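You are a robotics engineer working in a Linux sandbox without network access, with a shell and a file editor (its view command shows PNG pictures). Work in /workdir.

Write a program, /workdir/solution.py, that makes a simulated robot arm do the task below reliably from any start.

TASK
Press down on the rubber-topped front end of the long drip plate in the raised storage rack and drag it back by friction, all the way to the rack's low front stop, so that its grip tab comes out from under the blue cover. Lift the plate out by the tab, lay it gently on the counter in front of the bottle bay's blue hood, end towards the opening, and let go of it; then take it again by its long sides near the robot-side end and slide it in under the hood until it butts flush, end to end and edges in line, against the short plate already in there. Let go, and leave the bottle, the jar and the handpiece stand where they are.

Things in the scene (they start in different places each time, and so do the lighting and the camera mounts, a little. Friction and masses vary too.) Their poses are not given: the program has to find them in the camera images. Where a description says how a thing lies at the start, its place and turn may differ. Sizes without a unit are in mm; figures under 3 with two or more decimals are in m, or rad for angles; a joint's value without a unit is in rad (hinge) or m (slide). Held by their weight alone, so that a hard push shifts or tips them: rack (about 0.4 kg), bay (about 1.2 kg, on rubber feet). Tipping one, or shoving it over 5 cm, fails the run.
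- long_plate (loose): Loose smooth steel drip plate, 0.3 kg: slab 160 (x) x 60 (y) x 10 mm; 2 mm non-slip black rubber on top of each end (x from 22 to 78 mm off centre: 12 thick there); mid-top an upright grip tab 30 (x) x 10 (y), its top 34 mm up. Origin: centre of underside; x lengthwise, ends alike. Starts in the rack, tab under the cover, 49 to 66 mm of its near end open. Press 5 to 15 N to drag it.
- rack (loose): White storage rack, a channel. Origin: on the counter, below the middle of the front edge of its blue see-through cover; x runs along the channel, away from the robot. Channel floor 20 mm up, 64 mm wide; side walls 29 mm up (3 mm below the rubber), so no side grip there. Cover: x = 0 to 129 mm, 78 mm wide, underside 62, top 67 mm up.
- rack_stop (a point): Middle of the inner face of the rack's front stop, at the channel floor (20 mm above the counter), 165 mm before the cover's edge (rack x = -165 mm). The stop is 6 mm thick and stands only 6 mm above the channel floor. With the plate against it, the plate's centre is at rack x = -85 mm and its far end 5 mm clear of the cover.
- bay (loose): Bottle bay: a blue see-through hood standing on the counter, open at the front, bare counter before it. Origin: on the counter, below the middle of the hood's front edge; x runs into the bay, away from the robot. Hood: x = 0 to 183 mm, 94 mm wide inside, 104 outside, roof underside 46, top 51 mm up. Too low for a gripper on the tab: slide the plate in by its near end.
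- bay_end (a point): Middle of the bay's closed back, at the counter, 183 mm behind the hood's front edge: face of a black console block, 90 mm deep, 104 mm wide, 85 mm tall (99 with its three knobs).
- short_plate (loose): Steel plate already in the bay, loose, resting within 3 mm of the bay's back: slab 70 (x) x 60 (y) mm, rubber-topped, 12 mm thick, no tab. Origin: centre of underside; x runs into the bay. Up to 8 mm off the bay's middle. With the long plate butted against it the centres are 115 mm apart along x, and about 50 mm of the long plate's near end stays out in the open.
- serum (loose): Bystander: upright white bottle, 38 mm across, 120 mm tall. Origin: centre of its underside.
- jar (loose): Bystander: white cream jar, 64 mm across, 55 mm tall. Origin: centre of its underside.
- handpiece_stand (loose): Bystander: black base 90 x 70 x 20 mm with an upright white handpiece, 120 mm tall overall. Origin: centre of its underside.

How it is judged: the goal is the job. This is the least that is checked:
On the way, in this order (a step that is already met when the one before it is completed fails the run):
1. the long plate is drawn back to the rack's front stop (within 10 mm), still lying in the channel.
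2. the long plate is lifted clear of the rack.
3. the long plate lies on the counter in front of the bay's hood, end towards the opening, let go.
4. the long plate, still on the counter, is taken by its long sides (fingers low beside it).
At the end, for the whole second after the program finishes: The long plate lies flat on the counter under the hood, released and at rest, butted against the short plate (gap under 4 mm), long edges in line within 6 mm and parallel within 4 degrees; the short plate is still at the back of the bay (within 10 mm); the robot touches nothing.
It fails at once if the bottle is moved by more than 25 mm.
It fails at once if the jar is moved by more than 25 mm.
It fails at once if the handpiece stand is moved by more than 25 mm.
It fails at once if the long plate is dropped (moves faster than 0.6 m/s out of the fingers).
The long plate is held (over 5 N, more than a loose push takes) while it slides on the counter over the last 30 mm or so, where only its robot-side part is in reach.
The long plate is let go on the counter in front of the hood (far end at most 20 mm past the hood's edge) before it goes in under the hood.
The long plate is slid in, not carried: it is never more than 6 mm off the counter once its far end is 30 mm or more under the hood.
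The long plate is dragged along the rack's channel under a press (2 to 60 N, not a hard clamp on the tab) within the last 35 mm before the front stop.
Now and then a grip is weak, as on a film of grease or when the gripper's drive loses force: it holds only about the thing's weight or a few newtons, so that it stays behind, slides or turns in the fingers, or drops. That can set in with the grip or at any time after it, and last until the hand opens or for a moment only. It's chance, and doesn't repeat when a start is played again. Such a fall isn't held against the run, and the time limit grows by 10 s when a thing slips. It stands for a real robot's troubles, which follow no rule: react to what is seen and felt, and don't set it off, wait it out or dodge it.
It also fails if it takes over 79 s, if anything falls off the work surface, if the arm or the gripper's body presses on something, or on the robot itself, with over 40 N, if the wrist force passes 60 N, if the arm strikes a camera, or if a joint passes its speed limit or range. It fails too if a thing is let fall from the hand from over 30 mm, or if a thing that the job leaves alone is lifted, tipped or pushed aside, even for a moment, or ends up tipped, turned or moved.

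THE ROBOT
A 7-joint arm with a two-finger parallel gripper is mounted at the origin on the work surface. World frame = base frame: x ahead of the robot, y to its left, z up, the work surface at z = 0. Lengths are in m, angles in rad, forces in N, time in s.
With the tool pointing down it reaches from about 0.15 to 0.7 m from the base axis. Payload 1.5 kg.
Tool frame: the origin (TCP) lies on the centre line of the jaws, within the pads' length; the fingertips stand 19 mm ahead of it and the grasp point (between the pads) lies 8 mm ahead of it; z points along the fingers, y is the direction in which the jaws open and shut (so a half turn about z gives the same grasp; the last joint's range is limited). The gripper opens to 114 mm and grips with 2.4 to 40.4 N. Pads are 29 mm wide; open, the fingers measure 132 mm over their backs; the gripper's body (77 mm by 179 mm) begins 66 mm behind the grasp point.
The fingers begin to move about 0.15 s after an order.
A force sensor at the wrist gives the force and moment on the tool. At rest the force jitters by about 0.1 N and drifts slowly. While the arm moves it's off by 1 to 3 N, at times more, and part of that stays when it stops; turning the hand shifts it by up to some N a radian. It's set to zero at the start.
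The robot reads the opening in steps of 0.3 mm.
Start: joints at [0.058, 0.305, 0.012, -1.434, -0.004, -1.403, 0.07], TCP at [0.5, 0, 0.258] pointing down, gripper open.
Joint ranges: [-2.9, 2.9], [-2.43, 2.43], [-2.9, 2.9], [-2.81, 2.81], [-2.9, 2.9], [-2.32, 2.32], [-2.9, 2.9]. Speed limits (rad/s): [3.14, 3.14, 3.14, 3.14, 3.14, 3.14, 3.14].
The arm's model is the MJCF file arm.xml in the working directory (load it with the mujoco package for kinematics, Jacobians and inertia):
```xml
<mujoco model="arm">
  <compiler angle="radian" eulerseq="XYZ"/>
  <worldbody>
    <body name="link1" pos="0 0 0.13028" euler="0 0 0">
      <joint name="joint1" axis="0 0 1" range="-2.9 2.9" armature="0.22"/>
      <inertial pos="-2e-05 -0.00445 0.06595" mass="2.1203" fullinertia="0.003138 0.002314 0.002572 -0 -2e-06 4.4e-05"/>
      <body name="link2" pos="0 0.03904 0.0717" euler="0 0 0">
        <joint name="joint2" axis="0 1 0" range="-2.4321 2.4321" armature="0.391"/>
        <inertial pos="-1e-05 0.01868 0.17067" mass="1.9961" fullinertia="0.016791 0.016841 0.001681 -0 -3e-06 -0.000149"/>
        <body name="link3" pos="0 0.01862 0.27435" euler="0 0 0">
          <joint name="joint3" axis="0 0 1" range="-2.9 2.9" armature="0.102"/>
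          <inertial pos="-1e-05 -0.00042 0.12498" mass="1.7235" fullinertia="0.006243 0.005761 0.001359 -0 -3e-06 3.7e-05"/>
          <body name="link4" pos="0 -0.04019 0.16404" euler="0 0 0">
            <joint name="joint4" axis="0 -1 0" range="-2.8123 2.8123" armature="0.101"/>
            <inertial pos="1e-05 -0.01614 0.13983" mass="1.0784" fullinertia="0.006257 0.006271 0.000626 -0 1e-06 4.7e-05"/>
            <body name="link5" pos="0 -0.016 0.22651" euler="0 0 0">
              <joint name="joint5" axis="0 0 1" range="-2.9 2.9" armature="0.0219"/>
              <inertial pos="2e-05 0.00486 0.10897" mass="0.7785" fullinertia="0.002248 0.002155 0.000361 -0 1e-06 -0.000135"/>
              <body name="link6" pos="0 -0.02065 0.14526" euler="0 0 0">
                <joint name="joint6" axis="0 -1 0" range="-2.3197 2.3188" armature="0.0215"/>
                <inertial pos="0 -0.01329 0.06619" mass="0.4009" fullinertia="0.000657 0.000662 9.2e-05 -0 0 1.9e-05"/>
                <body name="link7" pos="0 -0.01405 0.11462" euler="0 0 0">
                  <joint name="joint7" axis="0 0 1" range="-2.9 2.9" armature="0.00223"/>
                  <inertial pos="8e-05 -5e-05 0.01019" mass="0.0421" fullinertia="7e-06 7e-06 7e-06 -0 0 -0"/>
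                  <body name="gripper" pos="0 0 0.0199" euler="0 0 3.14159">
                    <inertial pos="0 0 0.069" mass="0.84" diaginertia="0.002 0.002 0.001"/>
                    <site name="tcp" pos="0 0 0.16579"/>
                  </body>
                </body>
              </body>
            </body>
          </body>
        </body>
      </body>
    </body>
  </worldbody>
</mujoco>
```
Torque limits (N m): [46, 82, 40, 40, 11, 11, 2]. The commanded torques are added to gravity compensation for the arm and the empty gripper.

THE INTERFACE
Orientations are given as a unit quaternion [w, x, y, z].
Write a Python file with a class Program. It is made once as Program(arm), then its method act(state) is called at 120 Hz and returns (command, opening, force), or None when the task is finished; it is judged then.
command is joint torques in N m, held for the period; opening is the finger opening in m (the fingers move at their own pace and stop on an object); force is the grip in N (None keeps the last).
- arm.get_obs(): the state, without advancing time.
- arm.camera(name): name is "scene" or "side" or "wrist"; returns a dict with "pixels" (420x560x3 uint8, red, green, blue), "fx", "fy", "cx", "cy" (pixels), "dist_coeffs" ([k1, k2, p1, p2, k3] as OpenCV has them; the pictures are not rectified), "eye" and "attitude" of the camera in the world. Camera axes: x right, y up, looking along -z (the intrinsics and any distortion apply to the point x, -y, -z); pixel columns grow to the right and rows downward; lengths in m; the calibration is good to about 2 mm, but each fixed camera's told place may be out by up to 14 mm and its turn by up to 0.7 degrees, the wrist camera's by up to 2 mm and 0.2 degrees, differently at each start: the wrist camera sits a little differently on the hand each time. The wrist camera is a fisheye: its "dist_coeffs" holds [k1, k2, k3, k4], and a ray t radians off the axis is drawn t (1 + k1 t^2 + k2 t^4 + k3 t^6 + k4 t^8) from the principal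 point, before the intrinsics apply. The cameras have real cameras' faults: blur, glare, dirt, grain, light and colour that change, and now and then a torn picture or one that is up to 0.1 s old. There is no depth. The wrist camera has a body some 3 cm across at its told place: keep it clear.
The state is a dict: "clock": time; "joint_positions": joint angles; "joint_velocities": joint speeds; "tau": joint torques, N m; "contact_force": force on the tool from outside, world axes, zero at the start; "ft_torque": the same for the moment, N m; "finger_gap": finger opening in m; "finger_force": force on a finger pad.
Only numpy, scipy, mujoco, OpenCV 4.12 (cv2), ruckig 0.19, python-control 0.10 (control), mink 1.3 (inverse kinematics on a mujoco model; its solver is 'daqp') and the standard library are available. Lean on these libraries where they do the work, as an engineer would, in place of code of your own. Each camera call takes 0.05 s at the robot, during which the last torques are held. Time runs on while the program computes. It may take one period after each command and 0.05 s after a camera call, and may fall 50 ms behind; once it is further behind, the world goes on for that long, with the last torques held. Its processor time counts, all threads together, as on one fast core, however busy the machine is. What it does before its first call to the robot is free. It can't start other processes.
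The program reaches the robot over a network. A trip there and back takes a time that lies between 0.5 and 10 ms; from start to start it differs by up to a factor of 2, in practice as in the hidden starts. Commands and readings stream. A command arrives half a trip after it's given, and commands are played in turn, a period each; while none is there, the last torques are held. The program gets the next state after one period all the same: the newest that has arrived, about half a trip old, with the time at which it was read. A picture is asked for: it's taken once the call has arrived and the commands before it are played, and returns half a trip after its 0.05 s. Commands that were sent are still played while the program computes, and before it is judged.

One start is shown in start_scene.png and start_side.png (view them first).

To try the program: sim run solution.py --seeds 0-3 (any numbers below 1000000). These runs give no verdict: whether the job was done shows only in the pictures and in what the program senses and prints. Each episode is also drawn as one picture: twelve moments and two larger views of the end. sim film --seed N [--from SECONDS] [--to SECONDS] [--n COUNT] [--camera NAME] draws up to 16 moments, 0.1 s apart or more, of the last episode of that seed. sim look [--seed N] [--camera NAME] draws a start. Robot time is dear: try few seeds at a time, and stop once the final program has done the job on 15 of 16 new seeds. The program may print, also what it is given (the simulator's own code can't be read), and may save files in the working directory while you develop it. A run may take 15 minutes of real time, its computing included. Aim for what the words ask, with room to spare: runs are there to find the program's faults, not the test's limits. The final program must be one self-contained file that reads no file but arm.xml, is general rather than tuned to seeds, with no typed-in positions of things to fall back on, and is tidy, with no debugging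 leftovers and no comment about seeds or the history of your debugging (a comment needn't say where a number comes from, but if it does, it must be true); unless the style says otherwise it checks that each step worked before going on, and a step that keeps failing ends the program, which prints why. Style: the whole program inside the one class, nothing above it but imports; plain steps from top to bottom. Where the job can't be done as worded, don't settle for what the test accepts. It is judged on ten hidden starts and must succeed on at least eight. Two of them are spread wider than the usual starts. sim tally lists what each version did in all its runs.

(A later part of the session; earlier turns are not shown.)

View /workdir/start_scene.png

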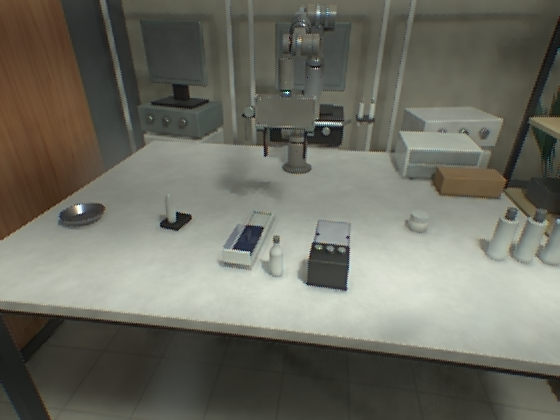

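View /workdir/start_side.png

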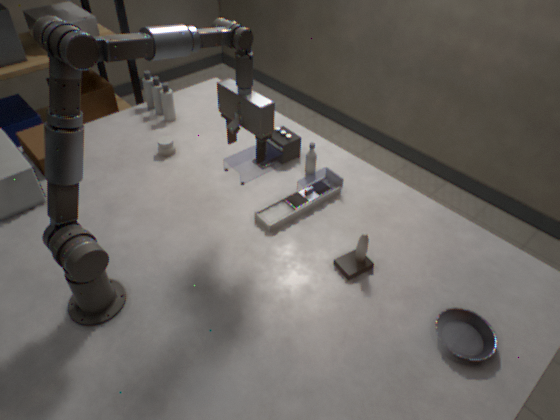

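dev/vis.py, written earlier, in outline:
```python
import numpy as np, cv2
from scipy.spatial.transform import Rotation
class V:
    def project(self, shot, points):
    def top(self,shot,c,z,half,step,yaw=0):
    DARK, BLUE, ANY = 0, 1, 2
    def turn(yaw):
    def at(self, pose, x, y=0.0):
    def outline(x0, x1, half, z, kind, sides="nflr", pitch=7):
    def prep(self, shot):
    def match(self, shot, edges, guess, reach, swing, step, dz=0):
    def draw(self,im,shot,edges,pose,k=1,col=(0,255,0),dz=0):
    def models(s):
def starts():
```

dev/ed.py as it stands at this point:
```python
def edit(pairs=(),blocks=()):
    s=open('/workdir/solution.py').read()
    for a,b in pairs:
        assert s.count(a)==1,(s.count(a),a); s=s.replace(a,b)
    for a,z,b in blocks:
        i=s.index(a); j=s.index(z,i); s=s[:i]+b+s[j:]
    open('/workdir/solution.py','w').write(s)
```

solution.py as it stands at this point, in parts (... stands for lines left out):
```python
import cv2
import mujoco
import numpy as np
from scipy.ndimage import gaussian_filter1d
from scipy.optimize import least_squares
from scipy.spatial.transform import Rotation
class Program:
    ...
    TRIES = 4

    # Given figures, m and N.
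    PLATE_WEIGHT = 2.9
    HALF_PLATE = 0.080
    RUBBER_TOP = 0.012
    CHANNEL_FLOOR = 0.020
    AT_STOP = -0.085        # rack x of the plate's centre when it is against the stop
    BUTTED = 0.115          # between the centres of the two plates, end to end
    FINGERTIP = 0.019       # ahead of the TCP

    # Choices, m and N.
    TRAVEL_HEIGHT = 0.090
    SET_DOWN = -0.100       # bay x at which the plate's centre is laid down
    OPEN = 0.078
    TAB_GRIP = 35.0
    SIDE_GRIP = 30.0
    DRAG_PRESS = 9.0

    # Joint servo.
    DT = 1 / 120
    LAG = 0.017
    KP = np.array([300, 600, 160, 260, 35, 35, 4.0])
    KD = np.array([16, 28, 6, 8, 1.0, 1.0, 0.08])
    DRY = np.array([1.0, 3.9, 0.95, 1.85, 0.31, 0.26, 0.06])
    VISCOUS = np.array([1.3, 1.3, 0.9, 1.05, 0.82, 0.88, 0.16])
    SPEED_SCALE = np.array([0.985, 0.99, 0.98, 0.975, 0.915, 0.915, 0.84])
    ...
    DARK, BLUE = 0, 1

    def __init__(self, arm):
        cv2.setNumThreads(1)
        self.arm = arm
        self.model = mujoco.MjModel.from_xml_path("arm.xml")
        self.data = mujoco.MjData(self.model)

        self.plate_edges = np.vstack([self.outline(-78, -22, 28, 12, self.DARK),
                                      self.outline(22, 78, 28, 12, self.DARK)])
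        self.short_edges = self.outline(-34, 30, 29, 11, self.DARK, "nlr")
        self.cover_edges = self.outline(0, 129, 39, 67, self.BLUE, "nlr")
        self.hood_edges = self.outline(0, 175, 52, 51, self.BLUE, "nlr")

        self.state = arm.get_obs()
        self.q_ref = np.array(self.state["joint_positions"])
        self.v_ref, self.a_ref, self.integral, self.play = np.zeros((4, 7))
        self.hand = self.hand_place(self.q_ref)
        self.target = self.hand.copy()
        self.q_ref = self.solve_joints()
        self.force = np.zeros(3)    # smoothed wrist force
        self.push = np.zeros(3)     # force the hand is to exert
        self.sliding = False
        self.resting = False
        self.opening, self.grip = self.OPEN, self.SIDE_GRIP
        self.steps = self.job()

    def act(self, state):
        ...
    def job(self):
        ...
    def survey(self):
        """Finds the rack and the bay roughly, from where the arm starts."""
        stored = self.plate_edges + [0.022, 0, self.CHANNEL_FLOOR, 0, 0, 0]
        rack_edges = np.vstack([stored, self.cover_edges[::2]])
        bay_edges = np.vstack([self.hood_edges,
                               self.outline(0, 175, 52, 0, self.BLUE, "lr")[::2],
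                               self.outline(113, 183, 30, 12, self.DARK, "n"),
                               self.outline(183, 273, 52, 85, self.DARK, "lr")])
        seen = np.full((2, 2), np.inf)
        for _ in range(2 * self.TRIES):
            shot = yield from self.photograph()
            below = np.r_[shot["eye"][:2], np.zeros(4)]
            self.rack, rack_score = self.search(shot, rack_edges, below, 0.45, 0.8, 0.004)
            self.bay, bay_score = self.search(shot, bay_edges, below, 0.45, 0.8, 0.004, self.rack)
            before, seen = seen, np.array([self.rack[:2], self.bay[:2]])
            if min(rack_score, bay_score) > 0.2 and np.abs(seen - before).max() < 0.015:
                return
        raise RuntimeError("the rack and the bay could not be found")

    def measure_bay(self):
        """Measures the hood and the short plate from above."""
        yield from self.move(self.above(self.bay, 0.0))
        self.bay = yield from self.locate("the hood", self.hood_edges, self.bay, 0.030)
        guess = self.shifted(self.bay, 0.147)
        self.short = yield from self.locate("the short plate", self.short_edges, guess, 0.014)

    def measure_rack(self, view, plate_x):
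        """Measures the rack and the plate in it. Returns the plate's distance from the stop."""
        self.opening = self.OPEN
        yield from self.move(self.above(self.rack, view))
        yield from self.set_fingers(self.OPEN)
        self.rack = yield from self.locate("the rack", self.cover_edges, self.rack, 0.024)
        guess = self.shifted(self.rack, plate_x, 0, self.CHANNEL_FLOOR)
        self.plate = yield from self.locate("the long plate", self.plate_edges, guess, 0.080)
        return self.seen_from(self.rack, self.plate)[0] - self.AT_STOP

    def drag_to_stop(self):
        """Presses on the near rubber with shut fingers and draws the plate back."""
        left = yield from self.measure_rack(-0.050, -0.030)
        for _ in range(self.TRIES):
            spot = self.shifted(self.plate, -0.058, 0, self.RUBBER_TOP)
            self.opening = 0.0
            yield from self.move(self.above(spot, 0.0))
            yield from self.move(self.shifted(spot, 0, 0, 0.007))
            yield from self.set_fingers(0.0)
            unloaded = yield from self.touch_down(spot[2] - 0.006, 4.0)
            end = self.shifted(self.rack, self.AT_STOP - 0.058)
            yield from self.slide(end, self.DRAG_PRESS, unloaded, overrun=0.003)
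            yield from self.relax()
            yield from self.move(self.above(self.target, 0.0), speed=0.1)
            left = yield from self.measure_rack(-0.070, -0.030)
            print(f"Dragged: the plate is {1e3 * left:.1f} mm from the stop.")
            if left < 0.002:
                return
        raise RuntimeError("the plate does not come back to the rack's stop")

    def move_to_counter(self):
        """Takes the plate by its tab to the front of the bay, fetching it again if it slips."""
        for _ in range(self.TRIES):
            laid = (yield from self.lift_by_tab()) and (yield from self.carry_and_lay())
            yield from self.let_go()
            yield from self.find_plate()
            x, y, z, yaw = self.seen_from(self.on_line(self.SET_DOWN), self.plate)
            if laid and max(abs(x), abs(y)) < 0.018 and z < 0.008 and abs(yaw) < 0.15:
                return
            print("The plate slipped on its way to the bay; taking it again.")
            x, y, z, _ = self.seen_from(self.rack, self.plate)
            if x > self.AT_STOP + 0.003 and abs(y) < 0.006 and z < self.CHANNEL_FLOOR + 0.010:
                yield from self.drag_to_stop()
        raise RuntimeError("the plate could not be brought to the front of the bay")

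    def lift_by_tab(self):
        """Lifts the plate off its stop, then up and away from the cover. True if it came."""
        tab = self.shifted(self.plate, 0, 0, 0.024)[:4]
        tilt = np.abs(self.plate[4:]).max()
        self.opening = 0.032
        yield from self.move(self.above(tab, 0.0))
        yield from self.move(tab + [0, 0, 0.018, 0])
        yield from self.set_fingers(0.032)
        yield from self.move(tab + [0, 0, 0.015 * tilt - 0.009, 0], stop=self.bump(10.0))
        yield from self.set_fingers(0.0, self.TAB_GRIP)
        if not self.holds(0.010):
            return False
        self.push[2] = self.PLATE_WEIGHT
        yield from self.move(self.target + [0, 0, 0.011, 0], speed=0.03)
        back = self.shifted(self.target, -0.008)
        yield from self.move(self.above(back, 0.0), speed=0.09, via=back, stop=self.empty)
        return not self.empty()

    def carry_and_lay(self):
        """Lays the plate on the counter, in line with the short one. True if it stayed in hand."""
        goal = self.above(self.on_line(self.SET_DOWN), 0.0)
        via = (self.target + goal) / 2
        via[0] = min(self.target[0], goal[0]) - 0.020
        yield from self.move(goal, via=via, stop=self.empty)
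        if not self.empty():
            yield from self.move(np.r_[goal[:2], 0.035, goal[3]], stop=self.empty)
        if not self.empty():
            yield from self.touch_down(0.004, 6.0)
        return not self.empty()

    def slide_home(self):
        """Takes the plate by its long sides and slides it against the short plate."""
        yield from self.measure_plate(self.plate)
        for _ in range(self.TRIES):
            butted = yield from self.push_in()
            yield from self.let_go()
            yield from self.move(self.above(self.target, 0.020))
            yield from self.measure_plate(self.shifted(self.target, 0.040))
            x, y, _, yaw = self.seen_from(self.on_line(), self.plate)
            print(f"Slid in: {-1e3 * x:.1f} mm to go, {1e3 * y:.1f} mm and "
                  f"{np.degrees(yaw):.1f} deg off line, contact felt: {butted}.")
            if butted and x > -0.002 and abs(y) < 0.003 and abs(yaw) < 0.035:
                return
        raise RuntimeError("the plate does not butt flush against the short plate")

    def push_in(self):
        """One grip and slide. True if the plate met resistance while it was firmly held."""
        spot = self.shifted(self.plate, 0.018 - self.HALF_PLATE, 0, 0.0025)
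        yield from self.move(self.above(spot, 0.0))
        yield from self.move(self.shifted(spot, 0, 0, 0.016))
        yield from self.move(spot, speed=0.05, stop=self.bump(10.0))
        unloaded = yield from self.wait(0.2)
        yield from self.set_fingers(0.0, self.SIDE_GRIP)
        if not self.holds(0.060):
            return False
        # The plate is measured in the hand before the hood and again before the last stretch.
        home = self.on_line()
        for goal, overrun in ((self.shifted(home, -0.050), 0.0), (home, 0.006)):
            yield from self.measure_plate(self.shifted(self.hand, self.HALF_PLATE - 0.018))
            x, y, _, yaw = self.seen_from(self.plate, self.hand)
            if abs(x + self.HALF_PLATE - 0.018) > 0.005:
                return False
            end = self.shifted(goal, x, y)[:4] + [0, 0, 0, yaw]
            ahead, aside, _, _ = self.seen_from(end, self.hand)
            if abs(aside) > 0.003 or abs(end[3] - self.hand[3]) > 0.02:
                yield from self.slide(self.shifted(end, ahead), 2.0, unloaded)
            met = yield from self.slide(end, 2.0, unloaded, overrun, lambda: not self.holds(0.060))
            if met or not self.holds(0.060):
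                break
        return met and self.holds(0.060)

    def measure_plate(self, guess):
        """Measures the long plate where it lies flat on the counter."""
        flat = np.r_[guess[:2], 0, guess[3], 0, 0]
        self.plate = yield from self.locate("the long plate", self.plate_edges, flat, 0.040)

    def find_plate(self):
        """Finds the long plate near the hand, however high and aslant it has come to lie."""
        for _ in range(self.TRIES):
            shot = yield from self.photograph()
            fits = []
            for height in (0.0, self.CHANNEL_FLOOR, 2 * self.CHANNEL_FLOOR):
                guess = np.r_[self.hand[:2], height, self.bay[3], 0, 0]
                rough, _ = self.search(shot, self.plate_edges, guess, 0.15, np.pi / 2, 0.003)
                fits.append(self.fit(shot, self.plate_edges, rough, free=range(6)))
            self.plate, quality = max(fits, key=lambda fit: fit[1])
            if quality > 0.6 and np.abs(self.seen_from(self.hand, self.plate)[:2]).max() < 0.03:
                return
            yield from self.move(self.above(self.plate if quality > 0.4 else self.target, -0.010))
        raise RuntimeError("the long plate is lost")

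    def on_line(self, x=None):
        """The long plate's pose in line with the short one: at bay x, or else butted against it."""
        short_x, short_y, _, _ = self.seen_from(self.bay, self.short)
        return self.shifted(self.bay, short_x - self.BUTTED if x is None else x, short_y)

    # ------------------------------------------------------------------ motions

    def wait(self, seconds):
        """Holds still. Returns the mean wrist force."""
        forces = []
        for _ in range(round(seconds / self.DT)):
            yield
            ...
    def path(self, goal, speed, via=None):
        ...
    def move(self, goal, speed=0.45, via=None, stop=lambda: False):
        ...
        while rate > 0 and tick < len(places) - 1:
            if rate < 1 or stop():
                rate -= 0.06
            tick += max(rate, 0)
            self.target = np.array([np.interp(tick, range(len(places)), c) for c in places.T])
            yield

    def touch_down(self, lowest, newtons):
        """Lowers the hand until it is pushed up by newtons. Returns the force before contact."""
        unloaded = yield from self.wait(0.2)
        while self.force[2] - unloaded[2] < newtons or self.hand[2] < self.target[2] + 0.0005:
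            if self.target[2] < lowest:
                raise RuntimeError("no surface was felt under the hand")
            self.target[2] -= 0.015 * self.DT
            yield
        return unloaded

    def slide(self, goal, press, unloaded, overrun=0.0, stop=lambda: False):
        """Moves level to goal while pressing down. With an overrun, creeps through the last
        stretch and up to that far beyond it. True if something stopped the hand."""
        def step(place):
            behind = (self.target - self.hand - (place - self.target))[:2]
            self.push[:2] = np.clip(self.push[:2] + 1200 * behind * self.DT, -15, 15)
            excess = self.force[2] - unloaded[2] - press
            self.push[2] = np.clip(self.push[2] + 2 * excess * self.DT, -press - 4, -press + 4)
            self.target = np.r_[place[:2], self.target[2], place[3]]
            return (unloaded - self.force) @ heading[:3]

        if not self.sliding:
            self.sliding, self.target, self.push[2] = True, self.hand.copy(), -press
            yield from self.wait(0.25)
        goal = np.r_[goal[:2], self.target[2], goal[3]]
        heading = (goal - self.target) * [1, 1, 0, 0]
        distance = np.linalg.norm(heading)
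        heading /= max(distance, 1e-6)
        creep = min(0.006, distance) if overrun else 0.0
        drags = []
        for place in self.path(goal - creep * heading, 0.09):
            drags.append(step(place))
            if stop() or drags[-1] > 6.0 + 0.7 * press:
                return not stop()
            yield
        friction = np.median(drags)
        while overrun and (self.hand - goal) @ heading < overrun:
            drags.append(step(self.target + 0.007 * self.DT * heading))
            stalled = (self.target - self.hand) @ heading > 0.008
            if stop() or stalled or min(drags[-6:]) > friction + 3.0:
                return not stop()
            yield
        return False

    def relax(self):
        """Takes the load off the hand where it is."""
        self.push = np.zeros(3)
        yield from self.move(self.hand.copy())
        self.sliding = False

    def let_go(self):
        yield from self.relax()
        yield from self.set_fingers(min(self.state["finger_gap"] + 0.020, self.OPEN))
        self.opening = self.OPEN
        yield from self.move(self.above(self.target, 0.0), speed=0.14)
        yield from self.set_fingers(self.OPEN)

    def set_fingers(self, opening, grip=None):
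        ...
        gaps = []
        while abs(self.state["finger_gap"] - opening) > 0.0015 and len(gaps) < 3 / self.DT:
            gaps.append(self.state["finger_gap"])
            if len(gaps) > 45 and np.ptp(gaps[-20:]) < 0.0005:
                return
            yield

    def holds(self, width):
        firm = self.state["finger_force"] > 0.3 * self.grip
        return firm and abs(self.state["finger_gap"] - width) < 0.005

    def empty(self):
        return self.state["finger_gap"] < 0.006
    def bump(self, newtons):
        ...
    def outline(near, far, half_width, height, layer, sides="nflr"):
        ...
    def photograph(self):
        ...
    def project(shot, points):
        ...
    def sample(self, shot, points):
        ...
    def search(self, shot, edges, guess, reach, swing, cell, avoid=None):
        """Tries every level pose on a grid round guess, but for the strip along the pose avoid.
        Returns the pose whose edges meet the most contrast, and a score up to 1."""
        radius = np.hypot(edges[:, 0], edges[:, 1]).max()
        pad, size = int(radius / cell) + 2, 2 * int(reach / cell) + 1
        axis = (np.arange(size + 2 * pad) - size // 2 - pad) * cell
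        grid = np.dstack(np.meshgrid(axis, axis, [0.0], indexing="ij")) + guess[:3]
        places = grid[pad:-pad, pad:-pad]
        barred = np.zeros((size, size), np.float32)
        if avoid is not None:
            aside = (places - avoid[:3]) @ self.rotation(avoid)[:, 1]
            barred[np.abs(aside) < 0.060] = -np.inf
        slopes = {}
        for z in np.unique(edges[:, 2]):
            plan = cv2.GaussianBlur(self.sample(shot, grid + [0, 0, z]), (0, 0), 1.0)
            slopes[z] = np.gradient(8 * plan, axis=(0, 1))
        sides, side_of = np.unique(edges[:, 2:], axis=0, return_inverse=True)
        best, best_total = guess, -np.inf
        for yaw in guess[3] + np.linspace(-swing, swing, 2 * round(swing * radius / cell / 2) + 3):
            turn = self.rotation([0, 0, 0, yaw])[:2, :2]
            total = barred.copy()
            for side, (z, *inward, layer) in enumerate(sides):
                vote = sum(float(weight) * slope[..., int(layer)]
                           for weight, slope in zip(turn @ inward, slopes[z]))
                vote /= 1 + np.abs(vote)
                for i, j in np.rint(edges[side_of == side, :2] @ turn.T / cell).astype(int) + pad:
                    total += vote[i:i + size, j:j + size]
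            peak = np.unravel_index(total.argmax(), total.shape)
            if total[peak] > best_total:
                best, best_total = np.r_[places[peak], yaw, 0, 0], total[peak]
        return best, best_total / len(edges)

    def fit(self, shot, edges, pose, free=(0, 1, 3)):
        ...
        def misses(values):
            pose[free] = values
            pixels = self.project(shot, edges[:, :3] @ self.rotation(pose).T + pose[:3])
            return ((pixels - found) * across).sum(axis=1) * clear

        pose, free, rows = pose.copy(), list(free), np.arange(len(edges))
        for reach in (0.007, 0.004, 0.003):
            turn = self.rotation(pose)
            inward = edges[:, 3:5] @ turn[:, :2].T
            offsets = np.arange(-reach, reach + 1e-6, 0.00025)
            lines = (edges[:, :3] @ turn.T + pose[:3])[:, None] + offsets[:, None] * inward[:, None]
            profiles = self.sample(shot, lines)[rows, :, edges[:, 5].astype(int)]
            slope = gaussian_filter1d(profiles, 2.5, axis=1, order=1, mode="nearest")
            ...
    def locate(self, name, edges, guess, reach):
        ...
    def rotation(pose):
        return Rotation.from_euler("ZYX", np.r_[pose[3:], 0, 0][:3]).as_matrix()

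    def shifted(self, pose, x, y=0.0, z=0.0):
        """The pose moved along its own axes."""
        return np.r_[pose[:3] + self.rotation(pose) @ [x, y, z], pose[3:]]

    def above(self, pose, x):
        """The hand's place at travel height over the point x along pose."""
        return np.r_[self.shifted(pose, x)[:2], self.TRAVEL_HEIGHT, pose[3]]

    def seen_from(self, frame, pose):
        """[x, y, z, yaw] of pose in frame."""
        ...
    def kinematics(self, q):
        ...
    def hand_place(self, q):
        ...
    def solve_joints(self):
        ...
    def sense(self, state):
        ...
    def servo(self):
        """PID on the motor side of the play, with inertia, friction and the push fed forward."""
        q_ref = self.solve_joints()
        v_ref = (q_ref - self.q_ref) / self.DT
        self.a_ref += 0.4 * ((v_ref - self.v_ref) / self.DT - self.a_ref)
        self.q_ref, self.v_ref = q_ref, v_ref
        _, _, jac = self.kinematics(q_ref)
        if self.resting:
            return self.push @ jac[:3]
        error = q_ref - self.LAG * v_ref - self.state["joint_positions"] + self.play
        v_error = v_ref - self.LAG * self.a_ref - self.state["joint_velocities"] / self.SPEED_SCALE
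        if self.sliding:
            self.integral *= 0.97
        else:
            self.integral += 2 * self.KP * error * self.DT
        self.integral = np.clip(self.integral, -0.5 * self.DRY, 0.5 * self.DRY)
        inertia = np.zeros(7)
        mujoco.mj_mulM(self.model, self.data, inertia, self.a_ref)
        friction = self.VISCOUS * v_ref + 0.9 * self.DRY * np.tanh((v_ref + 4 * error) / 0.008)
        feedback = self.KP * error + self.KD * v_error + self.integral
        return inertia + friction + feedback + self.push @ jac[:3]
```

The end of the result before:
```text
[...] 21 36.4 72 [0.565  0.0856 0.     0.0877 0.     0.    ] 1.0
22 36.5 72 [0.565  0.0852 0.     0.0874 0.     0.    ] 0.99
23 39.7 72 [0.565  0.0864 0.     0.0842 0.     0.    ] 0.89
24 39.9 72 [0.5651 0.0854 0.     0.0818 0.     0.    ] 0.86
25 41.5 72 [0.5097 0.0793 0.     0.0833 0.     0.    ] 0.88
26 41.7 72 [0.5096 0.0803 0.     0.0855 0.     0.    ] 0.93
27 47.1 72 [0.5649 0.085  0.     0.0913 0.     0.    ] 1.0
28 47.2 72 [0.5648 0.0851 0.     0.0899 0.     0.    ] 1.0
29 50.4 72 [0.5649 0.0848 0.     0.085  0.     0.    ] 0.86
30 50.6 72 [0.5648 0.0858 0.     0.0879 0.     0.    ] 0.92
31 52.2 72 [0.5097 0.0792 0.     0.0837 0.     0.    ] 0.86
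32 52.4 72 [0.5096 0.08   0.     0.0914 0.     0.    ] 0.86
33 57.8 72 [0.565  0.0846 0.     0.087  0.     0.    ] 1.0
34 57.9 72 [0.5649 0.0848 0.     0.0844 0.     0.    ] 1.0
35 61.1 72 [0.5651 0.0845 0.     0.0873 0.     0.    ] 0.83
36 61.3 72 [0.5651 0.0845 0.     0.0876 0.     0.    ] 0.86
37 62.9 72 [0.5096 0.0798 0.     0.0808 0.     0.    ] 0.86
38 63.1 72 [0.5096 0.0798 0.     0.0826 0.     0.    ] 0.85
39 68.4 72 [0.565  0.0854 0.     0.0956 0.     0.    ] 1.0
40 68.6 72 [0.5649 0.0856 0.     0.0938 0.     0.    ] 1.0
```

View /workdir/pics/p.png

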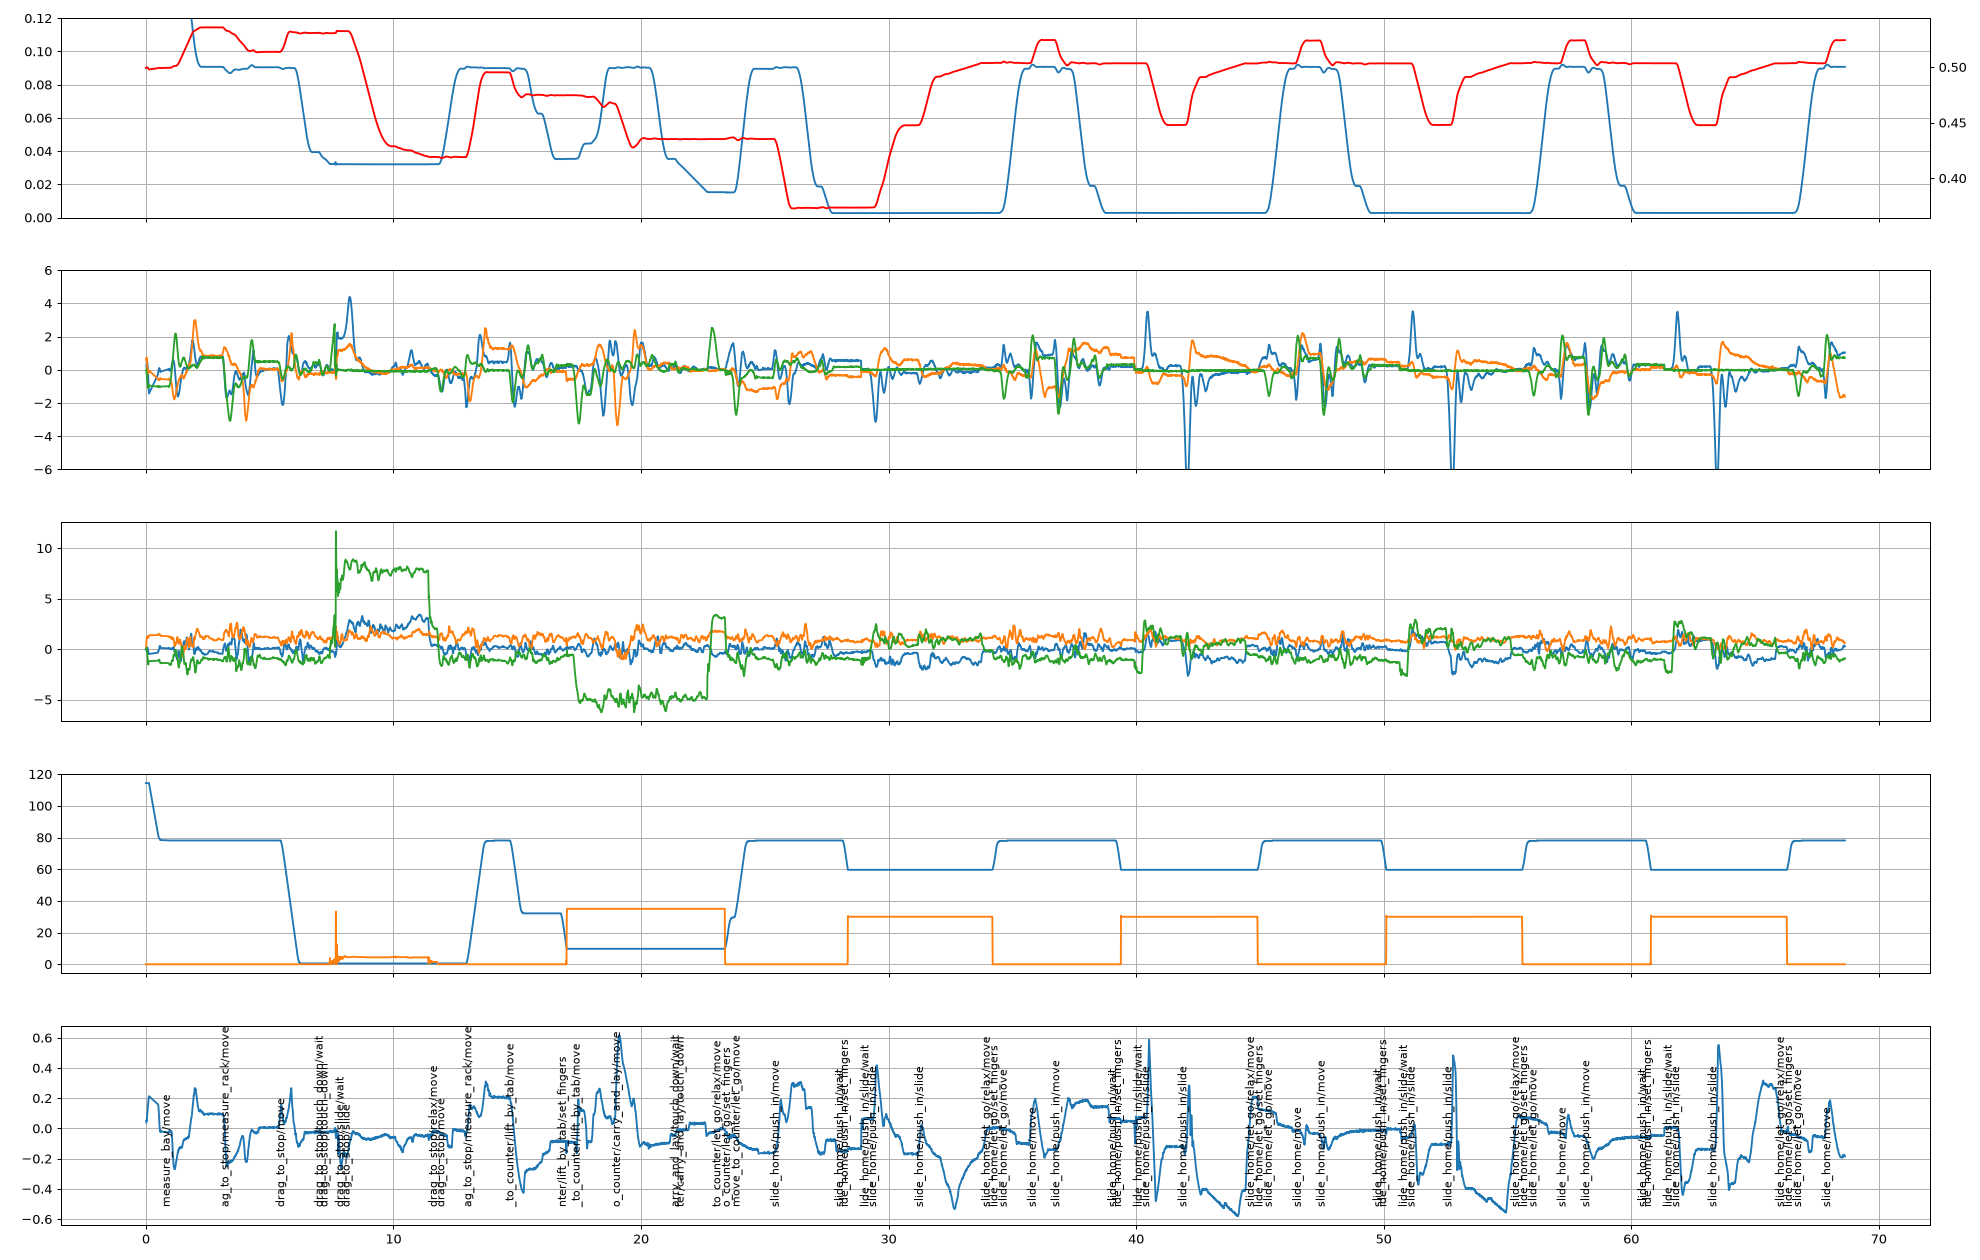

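```bash
cd /workdir; cat > dev/zoom.py <<'EOF'
import pickle,glob,sys,os,numpy as np,cv2
sys.path.insert(0,'.');from solution import Program as P
from vis import V,norm
rows=[]
for f in sorted(glob.glob('data/r_*'))[-6:]:
    log,shots,fits=pickle.load(open(f,'rb'));w=[]
    fl=[x for x in fits if not x[5]]
    sh=[x for x in fl if len(x[1])<40];pl=[x for x in fl if len(x[1])==72]
    for (i,e,p0,p,q,k),dx in [(sh[0],0),(pl[0],.05),(pl[2],.05),(pl[4],.05),(pl[8],.05),(pl[-1],.08)]:
        c=p[:3]+P.rotation(p)@[dx,0,0]
        im=V().top(shots[i],c,p[2]+.012,(.045,.045),.00025,p[3]);im=cv2.convertScaleAbs(im[...,::-1],alpha=230/np.percentile(im,95))
        for x,y in e[:,:2]: cv2.circle(im,(round(180-y*4000),round(180-(x-dx)*4000)),1,(0,255,0),-1)
        w.append(im)
    rows.append(np.hstack(w))
cv2.imwrite('pics/w.png',np.vstack(rows))
EOF
python dev/zoom.py
```

View /workdir/pics/w.png

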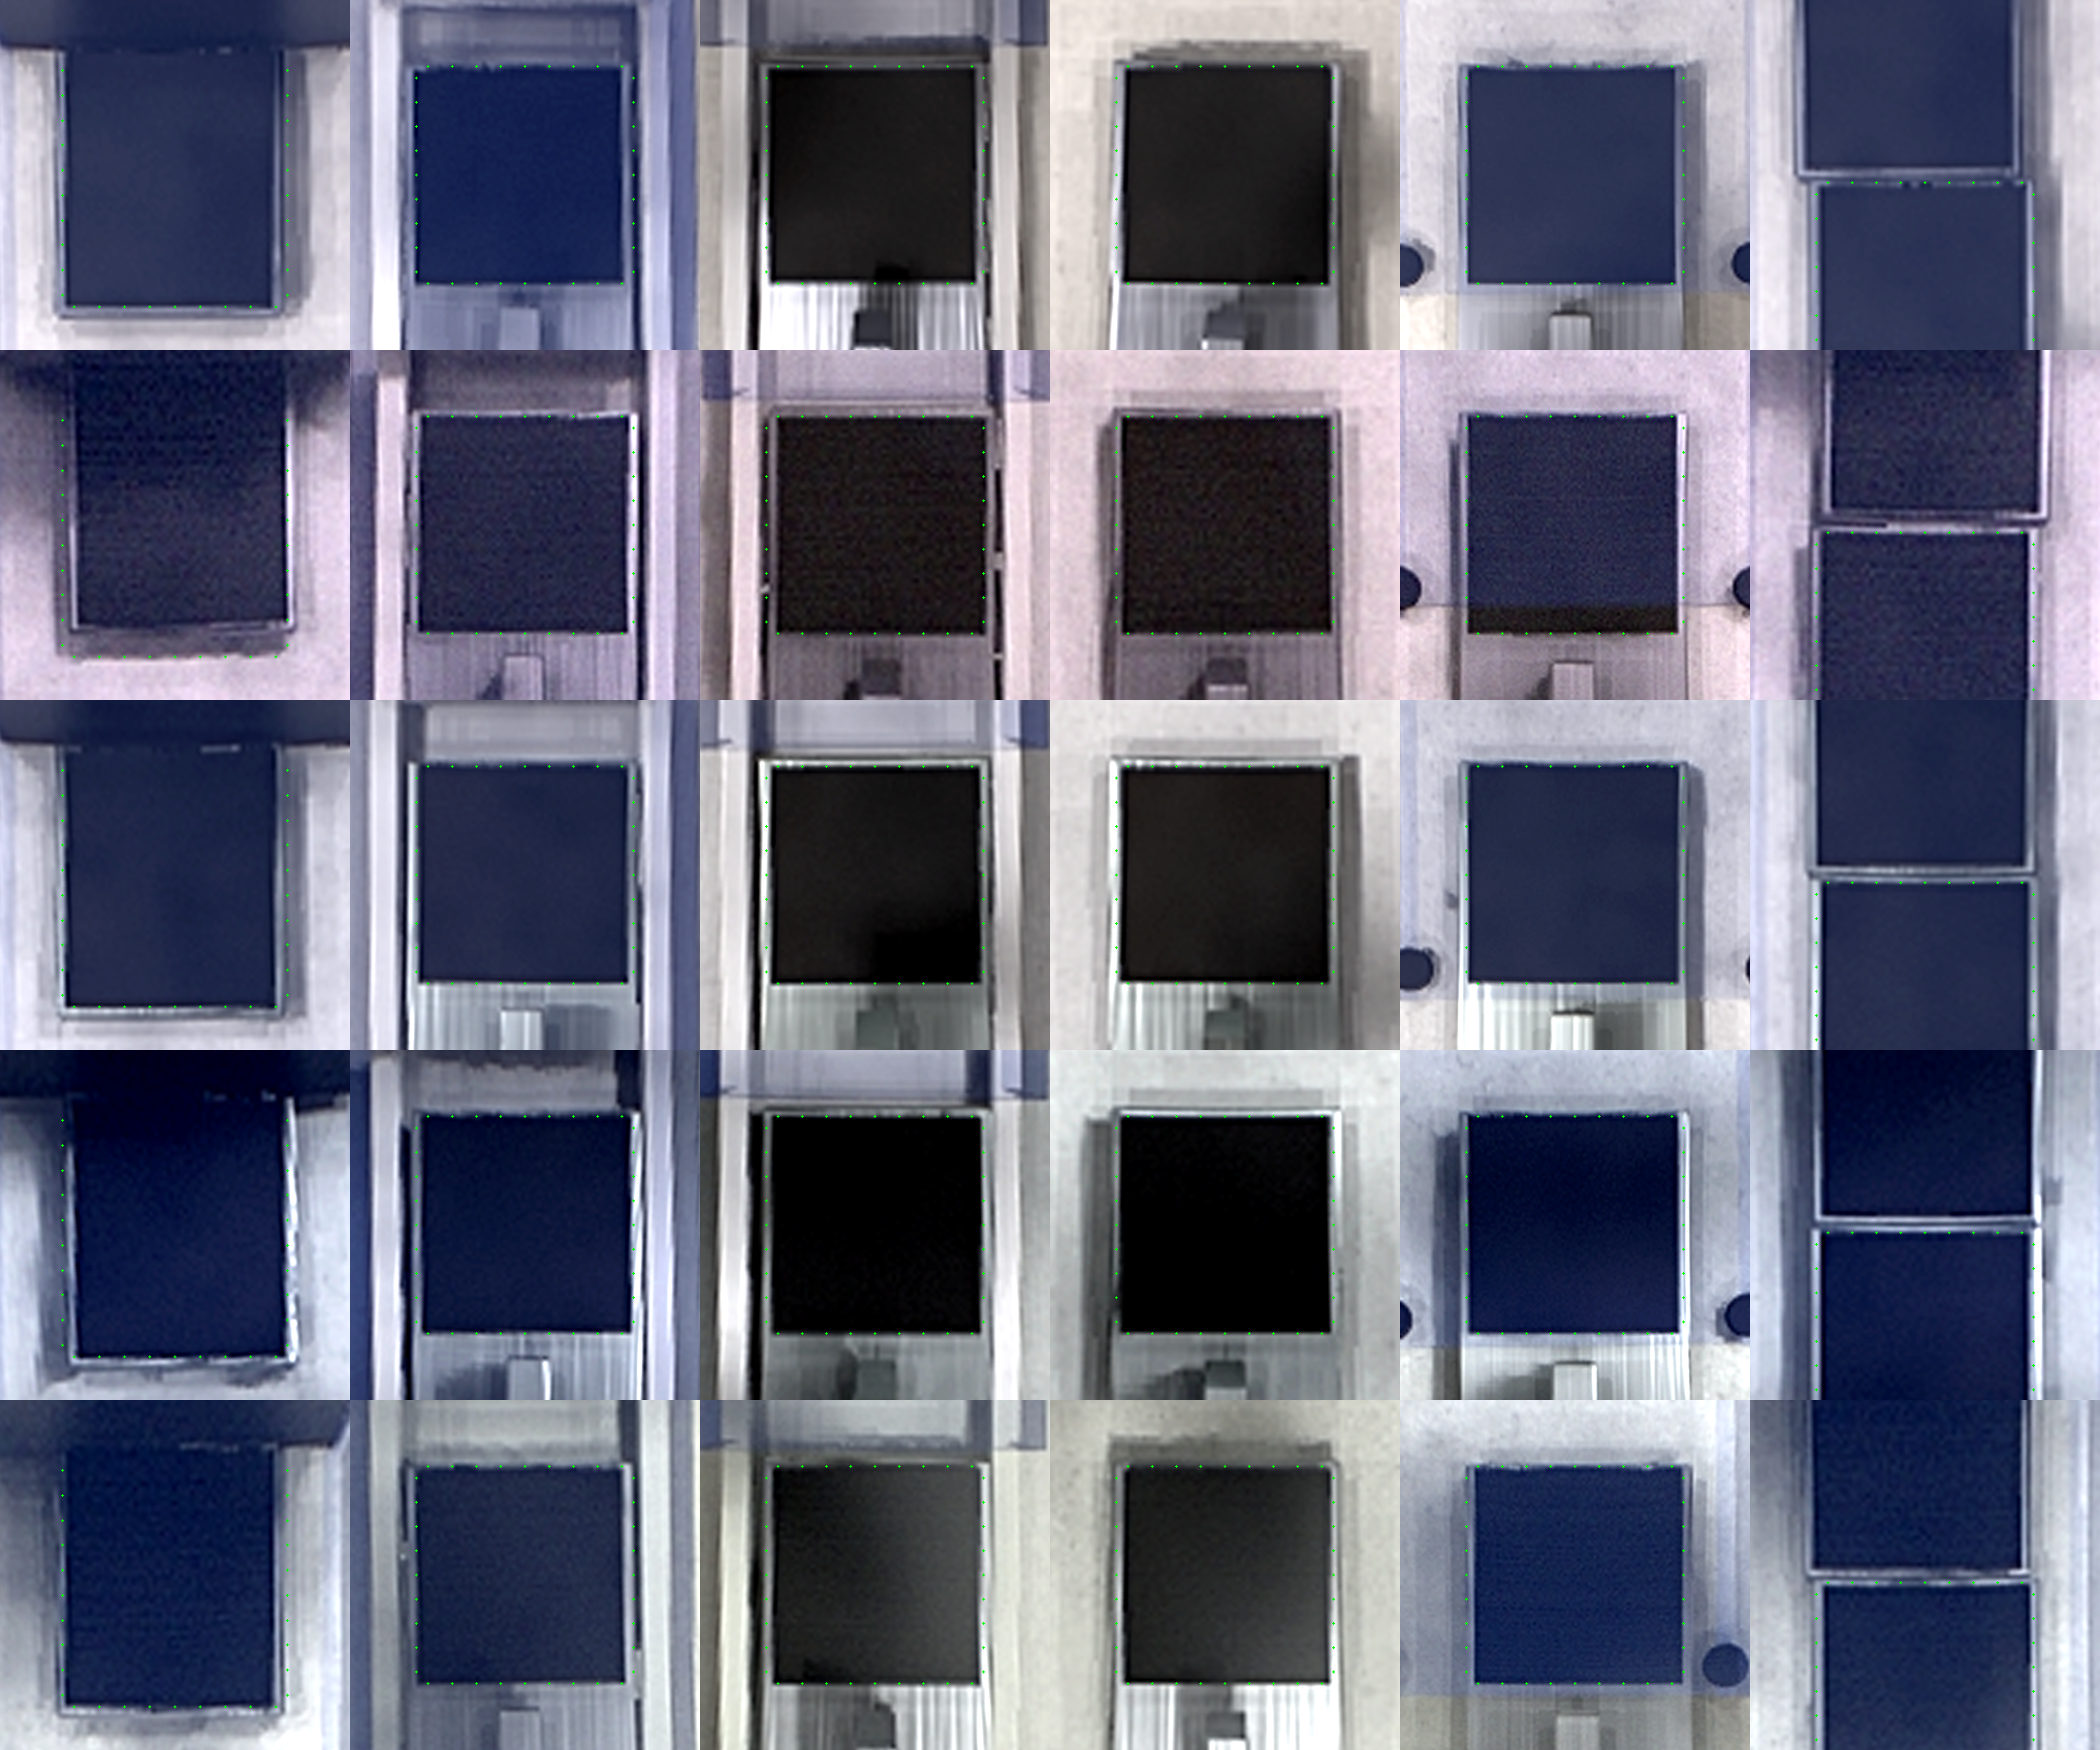

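```bash
cd /workdir; PYTHONPATH=dev python - <<'EOF'
from ed import edit
edit([("-22, 28, 12","-22, 27, 12"),("78, 28, 12","78, 27, 12"),("outline(-34, 30, 29, 11","outline(-33, 33, 27, 12"),
("    BUTTED = 0.115 ","    AT_BACK = 0.148         # bay x of the short plate's centre when it is against the back\n    BUTTED = 0.115 "),
("DRAG_PRESS = 9.0","DRAG_PRESS = 8.0\n    SLIDE_PRESS = 2.0"),
("    SIDE_GRIP = 30.0\n","    PIVOT_GRIP = 8.0\n    SIDE_GRIP = 30.0\n"),
("    OPEN = 0.078\n","    NEAR_END = -0.060       # plate x at which it is pressed, and later held by its sides\n    OPEN = 0.078\n"),
("        self.sliding = False\n        self.resting","        self.smooth_push = np.zeros(3)\n        self.sliding = False\n        self.resting"),
("            return self.push @ jac[:3]\n","            return self.smooth_push @ jac[:3]\n"),
("feedback + self.push @","feedback + self.smooth_push @"),
("        if self.resting:\n","        self.smooth_push += 0.07 * (self.push - self.smooth_push)\n        if self.resting:\n"),
("            slope = gaussian","            # A running minimum from the inside out hides shadows beyond the first edge.\n            profiles = np.minimum.accumulate(profiles[:, ::-1], axis=1)[:, ::-1]\n            slope = gaussian"),
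("max() < 0.015:","max() < 0.030:"),("self.bay, 0.030)","self.bay, 0.050)"),("self.bay, 0.147)","self.bay, self.AT_BACK)"),("guess, 0.014)","guess, 0.012)"),("self.rack, 0.024)","self.rack, 0.030)"),
("2 * round(swing * radius / cell / 2) + 3","2 * round(0.7 * swing * radius / cell) + 1"),
],[("    def measure_rack(","    def move_to_counter",'''    def measure_rack(self):
        """Measures the rack and the plate in it. Returns the plate's distance from the stop."""
        self.rack = yield from self.locate("the rack", self.cover_edges, self.rack, 0.030)
        guess = self.shifted(self.rack, -0.030, 0, self.CHANNEL_FLOOR)
        self.plate = yield from self.locate("the long plate", self.plate_edges, guess, 0.080)
        return self.seen_from(self.rack, self.plate)[0] - self.AT_STOP

    def drag_to_stop(self):
        """Draws the plate back until it is seen to lie against the rack's front stop."""
        for attempt in range(self.TRIES + 1):
            self.opening = self.OPEN
            yield from self.move(self.above(self.rack, -0.060))
            yield from self.set_fingers(self.OPEN)
            left = yield from self.measure_rack()
            print(f"The plate is {1e3 * left:.1f} mm from the rack's stop.")
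            if left < 0.002:
                return
            if attempt < self.TRIES:
                yield from self.press_and_drag()
        raise RuntimeError("the plate does not come back to the rack's stop")

    def press_and_drag(self):
        """One stroke with the shut fingers on the near rubber. The rack slides almost as
        easily as the plate, so the last stretch to the stop is measured, not felt for."""
        spot = self.shifted(self.plate, self.NEAR_END, 0, self.RUBBER_TOP)
        self.opening = 0.0
        yield from self.move(self.above(spot))
        yield from self.move(self.shifted(spot, 0, 0, 0.007))
        yield from self.set_fingers(0.0)
        unloaded = yield from self.touch_down(spot[2] - 0.008, 3.0)
        nearly = self.shifted(self.rack, self.AT_STOP + 0.008)
        yield from self.slide(self.hand_for(nearly), self.DRAG_PRESS, unloaded)
        if (yield from self.measure_rack()) > 0.001:
            at_stop = self.shifted(self.rack, self.AT_STOP)
            yield from self.slide(self.hand_for(at_stop), self.DRAG_PRESS, unloaded, overrun=0.0005)
        yield from self.relax()
        yield from self.move(self.above(self.target), speed=0.1)

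'''),
("    def lift_by_tab","    def measure_plate",'''    def lift_by_tab(self):
        """Lifts the plate over the stop, then up and away from the cover. True if it came."""
        tab = self.shifted(self.plate, 0, 0, 0.024)[:4]
        self.opening = 0.032
        yield from self.move(self.above(tab))
        yield from self.move(tab + [0, 0, 0.018, 0])
        yield from self.set_fingers(0.032)
        yield from self.move(tab + [0, 0, 0.015 * self.tilt() - 0.009, 0], stop=self.bump(8.0))
        yield from self.set_fingers(0.0, self.TAB_GRIP)
        if self.empty() or self.slack():
            return False
        self.push[2] = self.PLATE_WEIGHT
        yield from self.move(self.target + [0, 0, 0.011, 0], speed=0.03)
        back = self.shifted(self.target, -0.008)
        yield from self.move(self.above(back), speed=0.09, via=back, stop=self.empty)
        return not self.empty()

    def carry_and_lay(self):
        """Lays the plate on the counter, in line with the short one. True if it stayed in hand."""
        goal = self.above(self.on_line(self.SET_DOWN))
        via = (self.target + goal) / 2
        via[0] = min(self.target[0], goal[0]) - 0.020
        yield from self.move(goal, via=via, stop=self.empty)
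        if self.empty():
            return False
        goal[2] = 0.035 + self.HALF_PLATE * self.tilt()
        bumped = self.bump(8.0)
        yield from self.move(goal, speed=0.1, stop=lambda: self.empty() or bumped())
        if self.empty():
            return False
        yield from self.touch_down(0.002, 6.0, stop=self.empty)
        if self.hand[2] > 0.019:
            # It touched early, so it may hang askew: a light grip lets it swing flat.
            self.grip = self.PIVOT_GRIP
            yield from self.touch_down(0.002, 5.0, stop=self.empty)
        return not self.empty()

    def slide_home(self):
        """Slides the plate in until it is seen to lie flush against the short one."""
        yield from self.measure_plate(self.plate)
        for _ in range(self.TRIES):
            held = yield from self.grip_and_slide()
            yield from self.let_go()
            yield from self.move(self.above(self.target, 0.030))
            yield from self.measure_plate(self.shifted(self.target, 0.030))
            yield from self.measure_short()
            x, y, _, yaw = self.seen_from(self.plate, self.short)
            gap = x - self.BUTTED
            print(f"The plates are {1e3 * gap:.1f} mm apart, {1e3 * y:.1f} mm and "
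                  f"{np.degrees(yaw):.1f} degrees out of line; grip held: {held}.")
            if held and gap < 0.002 and abs(y) < 0.0035 and abs(yaw) < 0.045:
                return
        raise RuntimeError("the plate does not butt flush against the short plate")

    def grip_and_slide(self):
        """One stroke with the plate held by its long sides. True if the grip held throughout."""
        spot = self.shifted(self.plate, self.NEAR_END, 0, 0.0025)
        yield from self.move(self.above(spot))
        yield from self.move(self.shifted(spot, 0, 0, 0.016))
        yield from self.move(spot, speed=0.05, stop=self.bump(8.0))
        unloaded = yield from self.wait(0.2)
        yield from self.set_fingers(0.0, self.SIDE_GRIP)
        # The plate is measured in the hand at first and again before the last stretch.
        home = self.AT_BACK - self.BUTTED
        for x, overrun in ((home - 0.055, 0.0), (home, 0.004)):
            if self.empty() or self.slack():
                return False
            yield from self.measure_plate(self.shifted(self.hand, -self.NEAR_END))
            if self.seen_from(self.plate, self.hand)[0] > self.NEAR_END + 0.005:
                return False
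            end = self.hand_for(self.on_line(x))
            ahead, aside, _, yaw = self.seen_from(end, self.hand)
            if abs(aside) > 0.004 or abs(yaw) > 0.025:
                squared = self.shifted(end, ahead - 0.005)
                yield from self.slide(squared, self.SLIDE_PRESS, unloaded, stop=self.slack)
            yield from self.slide(end, self.SLIDE_PRESS, unloaded, overrun, stop=self.slack)
        return not self.slack()

    def measure_short(self):
        guess = self.shifted(self.bay, self.AT_BACK)
        self.short = yield from self.locate("the short plate", self.short_edges, guess, 0.012)

'''),
("    def on_line(","    # ------------------------------------------------------------------ motions",'''    def on_line(self, x):
        """The pose at bay x that is in line with the short plate."""
        return self.shifted(self.bay, x, self.seen_from(self.bay, self.short)[1])

    def hand_for(self, goal):
        """Where the hand must go to bring the plate, as last measured, to goal."""
        x, y, _, yaw = self.seen_from(self.plate, self.hand)
        return self.shifted(goal, x, y)[:4] + [0, 0, 0, yaw]

    def tilt(self):
        return np.abs(self.plate[4:]).max()

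'''),
("    def holds(","    def empty",'''    def slack(self):
        return self.state["finger_force"] < 0.25 * self.grip

''')])
edit([('''        guess = self.shifted(self.bay, self.AT_BACK)
        self.short = yield from self.locate("the short plate", self.short_edges, guess, 0.012)

    def measure_rack''','''        yield from self.measure_short()

    def measure_rack'''),
("def above(self, pose, x):","def above(self, pose, x=0.0):"),("self.above(self.bay, 0.0)","self.above(self.bay)"),("self.above(self.target, 0.0)","self.above(self.target)"),
("def touch_down(self, lowest, newtons):","def touch_down(self, lowest, newtons, stop=lambda: False):"),
("""        while self.force[2] - unloaded[2] < newtons or self.hand[2] < self.target[2] + 0.0005:
""","""        while not stop():
            if self.force[2] - unloaded[2] > newtons and self.hand[2] > self.target[2] + 0.0005:
                break
"""),
("""            self.sliding, self.target, self.push[2] = True, self.hand.copy(), -press
            yield from self.wait(0.25)
""","""            self.sliding, self.push[2] = True, -press
            yield from self.move(self.hand)
"""),("self.move(self.hand.copy())","self.move(self.hand)"),
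("""        creep = min(0.006, distance) if overrun else 0.0
""","""        creep = min(0.004, distance) if overrun else 0.0
        if self.push @ heading[:3] < 0:
            self.push[:2] = 0
"""),
("""        friction = np.median(drags)
""",""),("min(drags[-6:]) > friction + 3.0","min(drags[-6:]) > 4.0 + 0.3 * press"),
("""                return not stop()
            yield
        while""","""                return
            yield
        while"""),("""                return not stop()
            yield
        return False
""","""                return
            yield
"""),("beyond it. True if something stopped the hand.","beyond it. Ends early if something is in the way."),
])
EOF
cat > dev/off.py <<'EOF'
import pickle,glob,sys,numpy as np,cv2
sys.path.insert(0,'.');from solution import Program as P
from vis import starts
class Arm:
    def get_obs(s): return {'joint_positions':[0.058,0.305,0.012,-1.434,-0.004,-1.403,0.07],'contact_force':np.zeros(3)}
    def camera(s,n): return dict(s.shot)
arm=Arm();p=P(arm);np.set_printoptions(precision=4,suppress=True,linewidth=200)
def run(g):
    try:
        while 1: next(g)
    except StopIteration as e: return e.value
def prep(s): arm.shot=s;return run(p.photograph())
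if __name__=='__main__':
    S=p.search
    def search(*a):
        r=S(*a)
        if a[3]>.3: out.append((a,r))
        return r
    p.search=search
    for s in starts():
        out=[];arm.shot=s;run(p.survey());(a,r),(b,q)=out[:2]
        sh=dict(b[0]);L=sh['layers'].copy()
        c=p.project(sh,np.array([p.shifted(r[0],x,y,z)[:3] for x in(-.18,0,.14) for y in(-.05,.05) for z in(0,.07)]))
        m=np.zeros(L.shape[:2],np.float32);cv2.fillConvexPoly(m,cv2.convexHull(c.astype(np.int32)),1);m=cv2.GaussianBlur(cv2.dilate(m,np.ones((15,15))),(0,0),5)[...,None];sh['layers']=L*(1-m)+m*np.float32([-.22,0])
        print('rack %.2f next %.2f | bay %.2f next %.2f'%(r[1],S(*a,r[0])[1],q[1],S(sh,*b[1:-1],q[0])[1]),q[0][[0,1,3]])
    for f in sorted(glob.glob('data/r_*')):
        log,shots,fits=pickle.load(open(f,'rb'));arm.shot=shots[fits[0][0]]
        p.bay=run(p.locate('',p.hood_edges,fits[0][3],.05));run(p.measure_short());a=p.seen_from(p.bay,p.short)
        arm.shot=shots[-1];run(p.measure_short());run(p.measure_plate(p.shifted(p.bay,.033)));print(a,p.seen_from(p.bay,p.short),p.seen_from(p.plate,p.short))
EOF
python dev/off.py
```

```text
rack 0.67 next 0.32 | bay 0.34 next 0.24 [ 0.5399  0.282  -0.0421]
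rack 0.46 next 0.26 | bay 0.39 next 0.24 [ 0.5399 -0.274   0.1474]
rack 0.61 next 0.27 | bay 0.37 next 0.22 [ 0.4639 -0.222  -0.1053]
rack 0.68 next 0.39 | bay 0.38 next 0.28 [ 0.5639  0.138  -0.0842]
rack 0.57 next 0.28 | bay 0.41 next 0.23 [ 0.6239  0.078  -0.1684]
rack 0.61 next 0.30 | bay 0.42 next 0.23 [0.5359 0.078  0.1053]
rack 0.52 next 0.23 | bay 0.30 next 0.18 [ 0.5639 -0.27   -0.0211]
rack 0.57 next 0.28 | bay 0.37 next 0.22 [0.5879 0.198  0.1263]
rack 0.60 next 0.35 | bay 0.39 next 0.22 [ 0.5719 -0.098  -0.    ]
rack 0.63 next 0.32 | bay 0.43 next 0.24 [0.4999 0.098  0.0632]
rack 0.56 next 0.31 | bay 0.45 next 0.27 [0.5959 0.094  0.0421]
rack 0.67 next 0.34 | bay 0.40 next 0.23 [0.5039 0.23   0.1684]
rack 0.63 next 0.33 | bay 0.41 next 0.22 [ 0.5239 -0.106  -0.1474]
rack 0.64 next 0.30 | bay 0.43 next 0.22 [0.4879 0.074  0.1474]
rack 0.59 next 0.26 | bay 0.37 next 0.19 [ 0.6039 -0.09   -0.1053]
rack 0.58 next 0.23 | bay 0.29 next 0.17 [ 0.5479  0.226  -0.2105]
rack 0.61 next 0.26 | bay 0.30 next 0.18 [ 0.5519 -0.182   0.1474]
[ 0.1465  0.0052  0.     -0.0159] [0.1481 0.0054 0.     0.0014] [0.1147 0.0036 0.     0.0068]
[ 0.1386 -0.0015  0.     -0.0052] [ 0.1433 -0.0014  0.     -0.0057] [ 0.1129 -0.003   0.     -0.0104]
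[ 0.1471  0.005   0.     -0.0007] [ 0.149   0.0052  0.     -0.0012] [ 0.1152  0.0008  0.     -0.0019]
[ 0.1471 -0.0013  0.     -0.0025] [ 0.149  -0.0017  0.     -0.0061] [ 0.1151 -0.0005  0.     -0.0011]
[ 0.1458 -0.0058  0.      0.0069] [ 0.148 -0.006  0.     0.004] [0.1145 0.0027 0.     0.0068]
```

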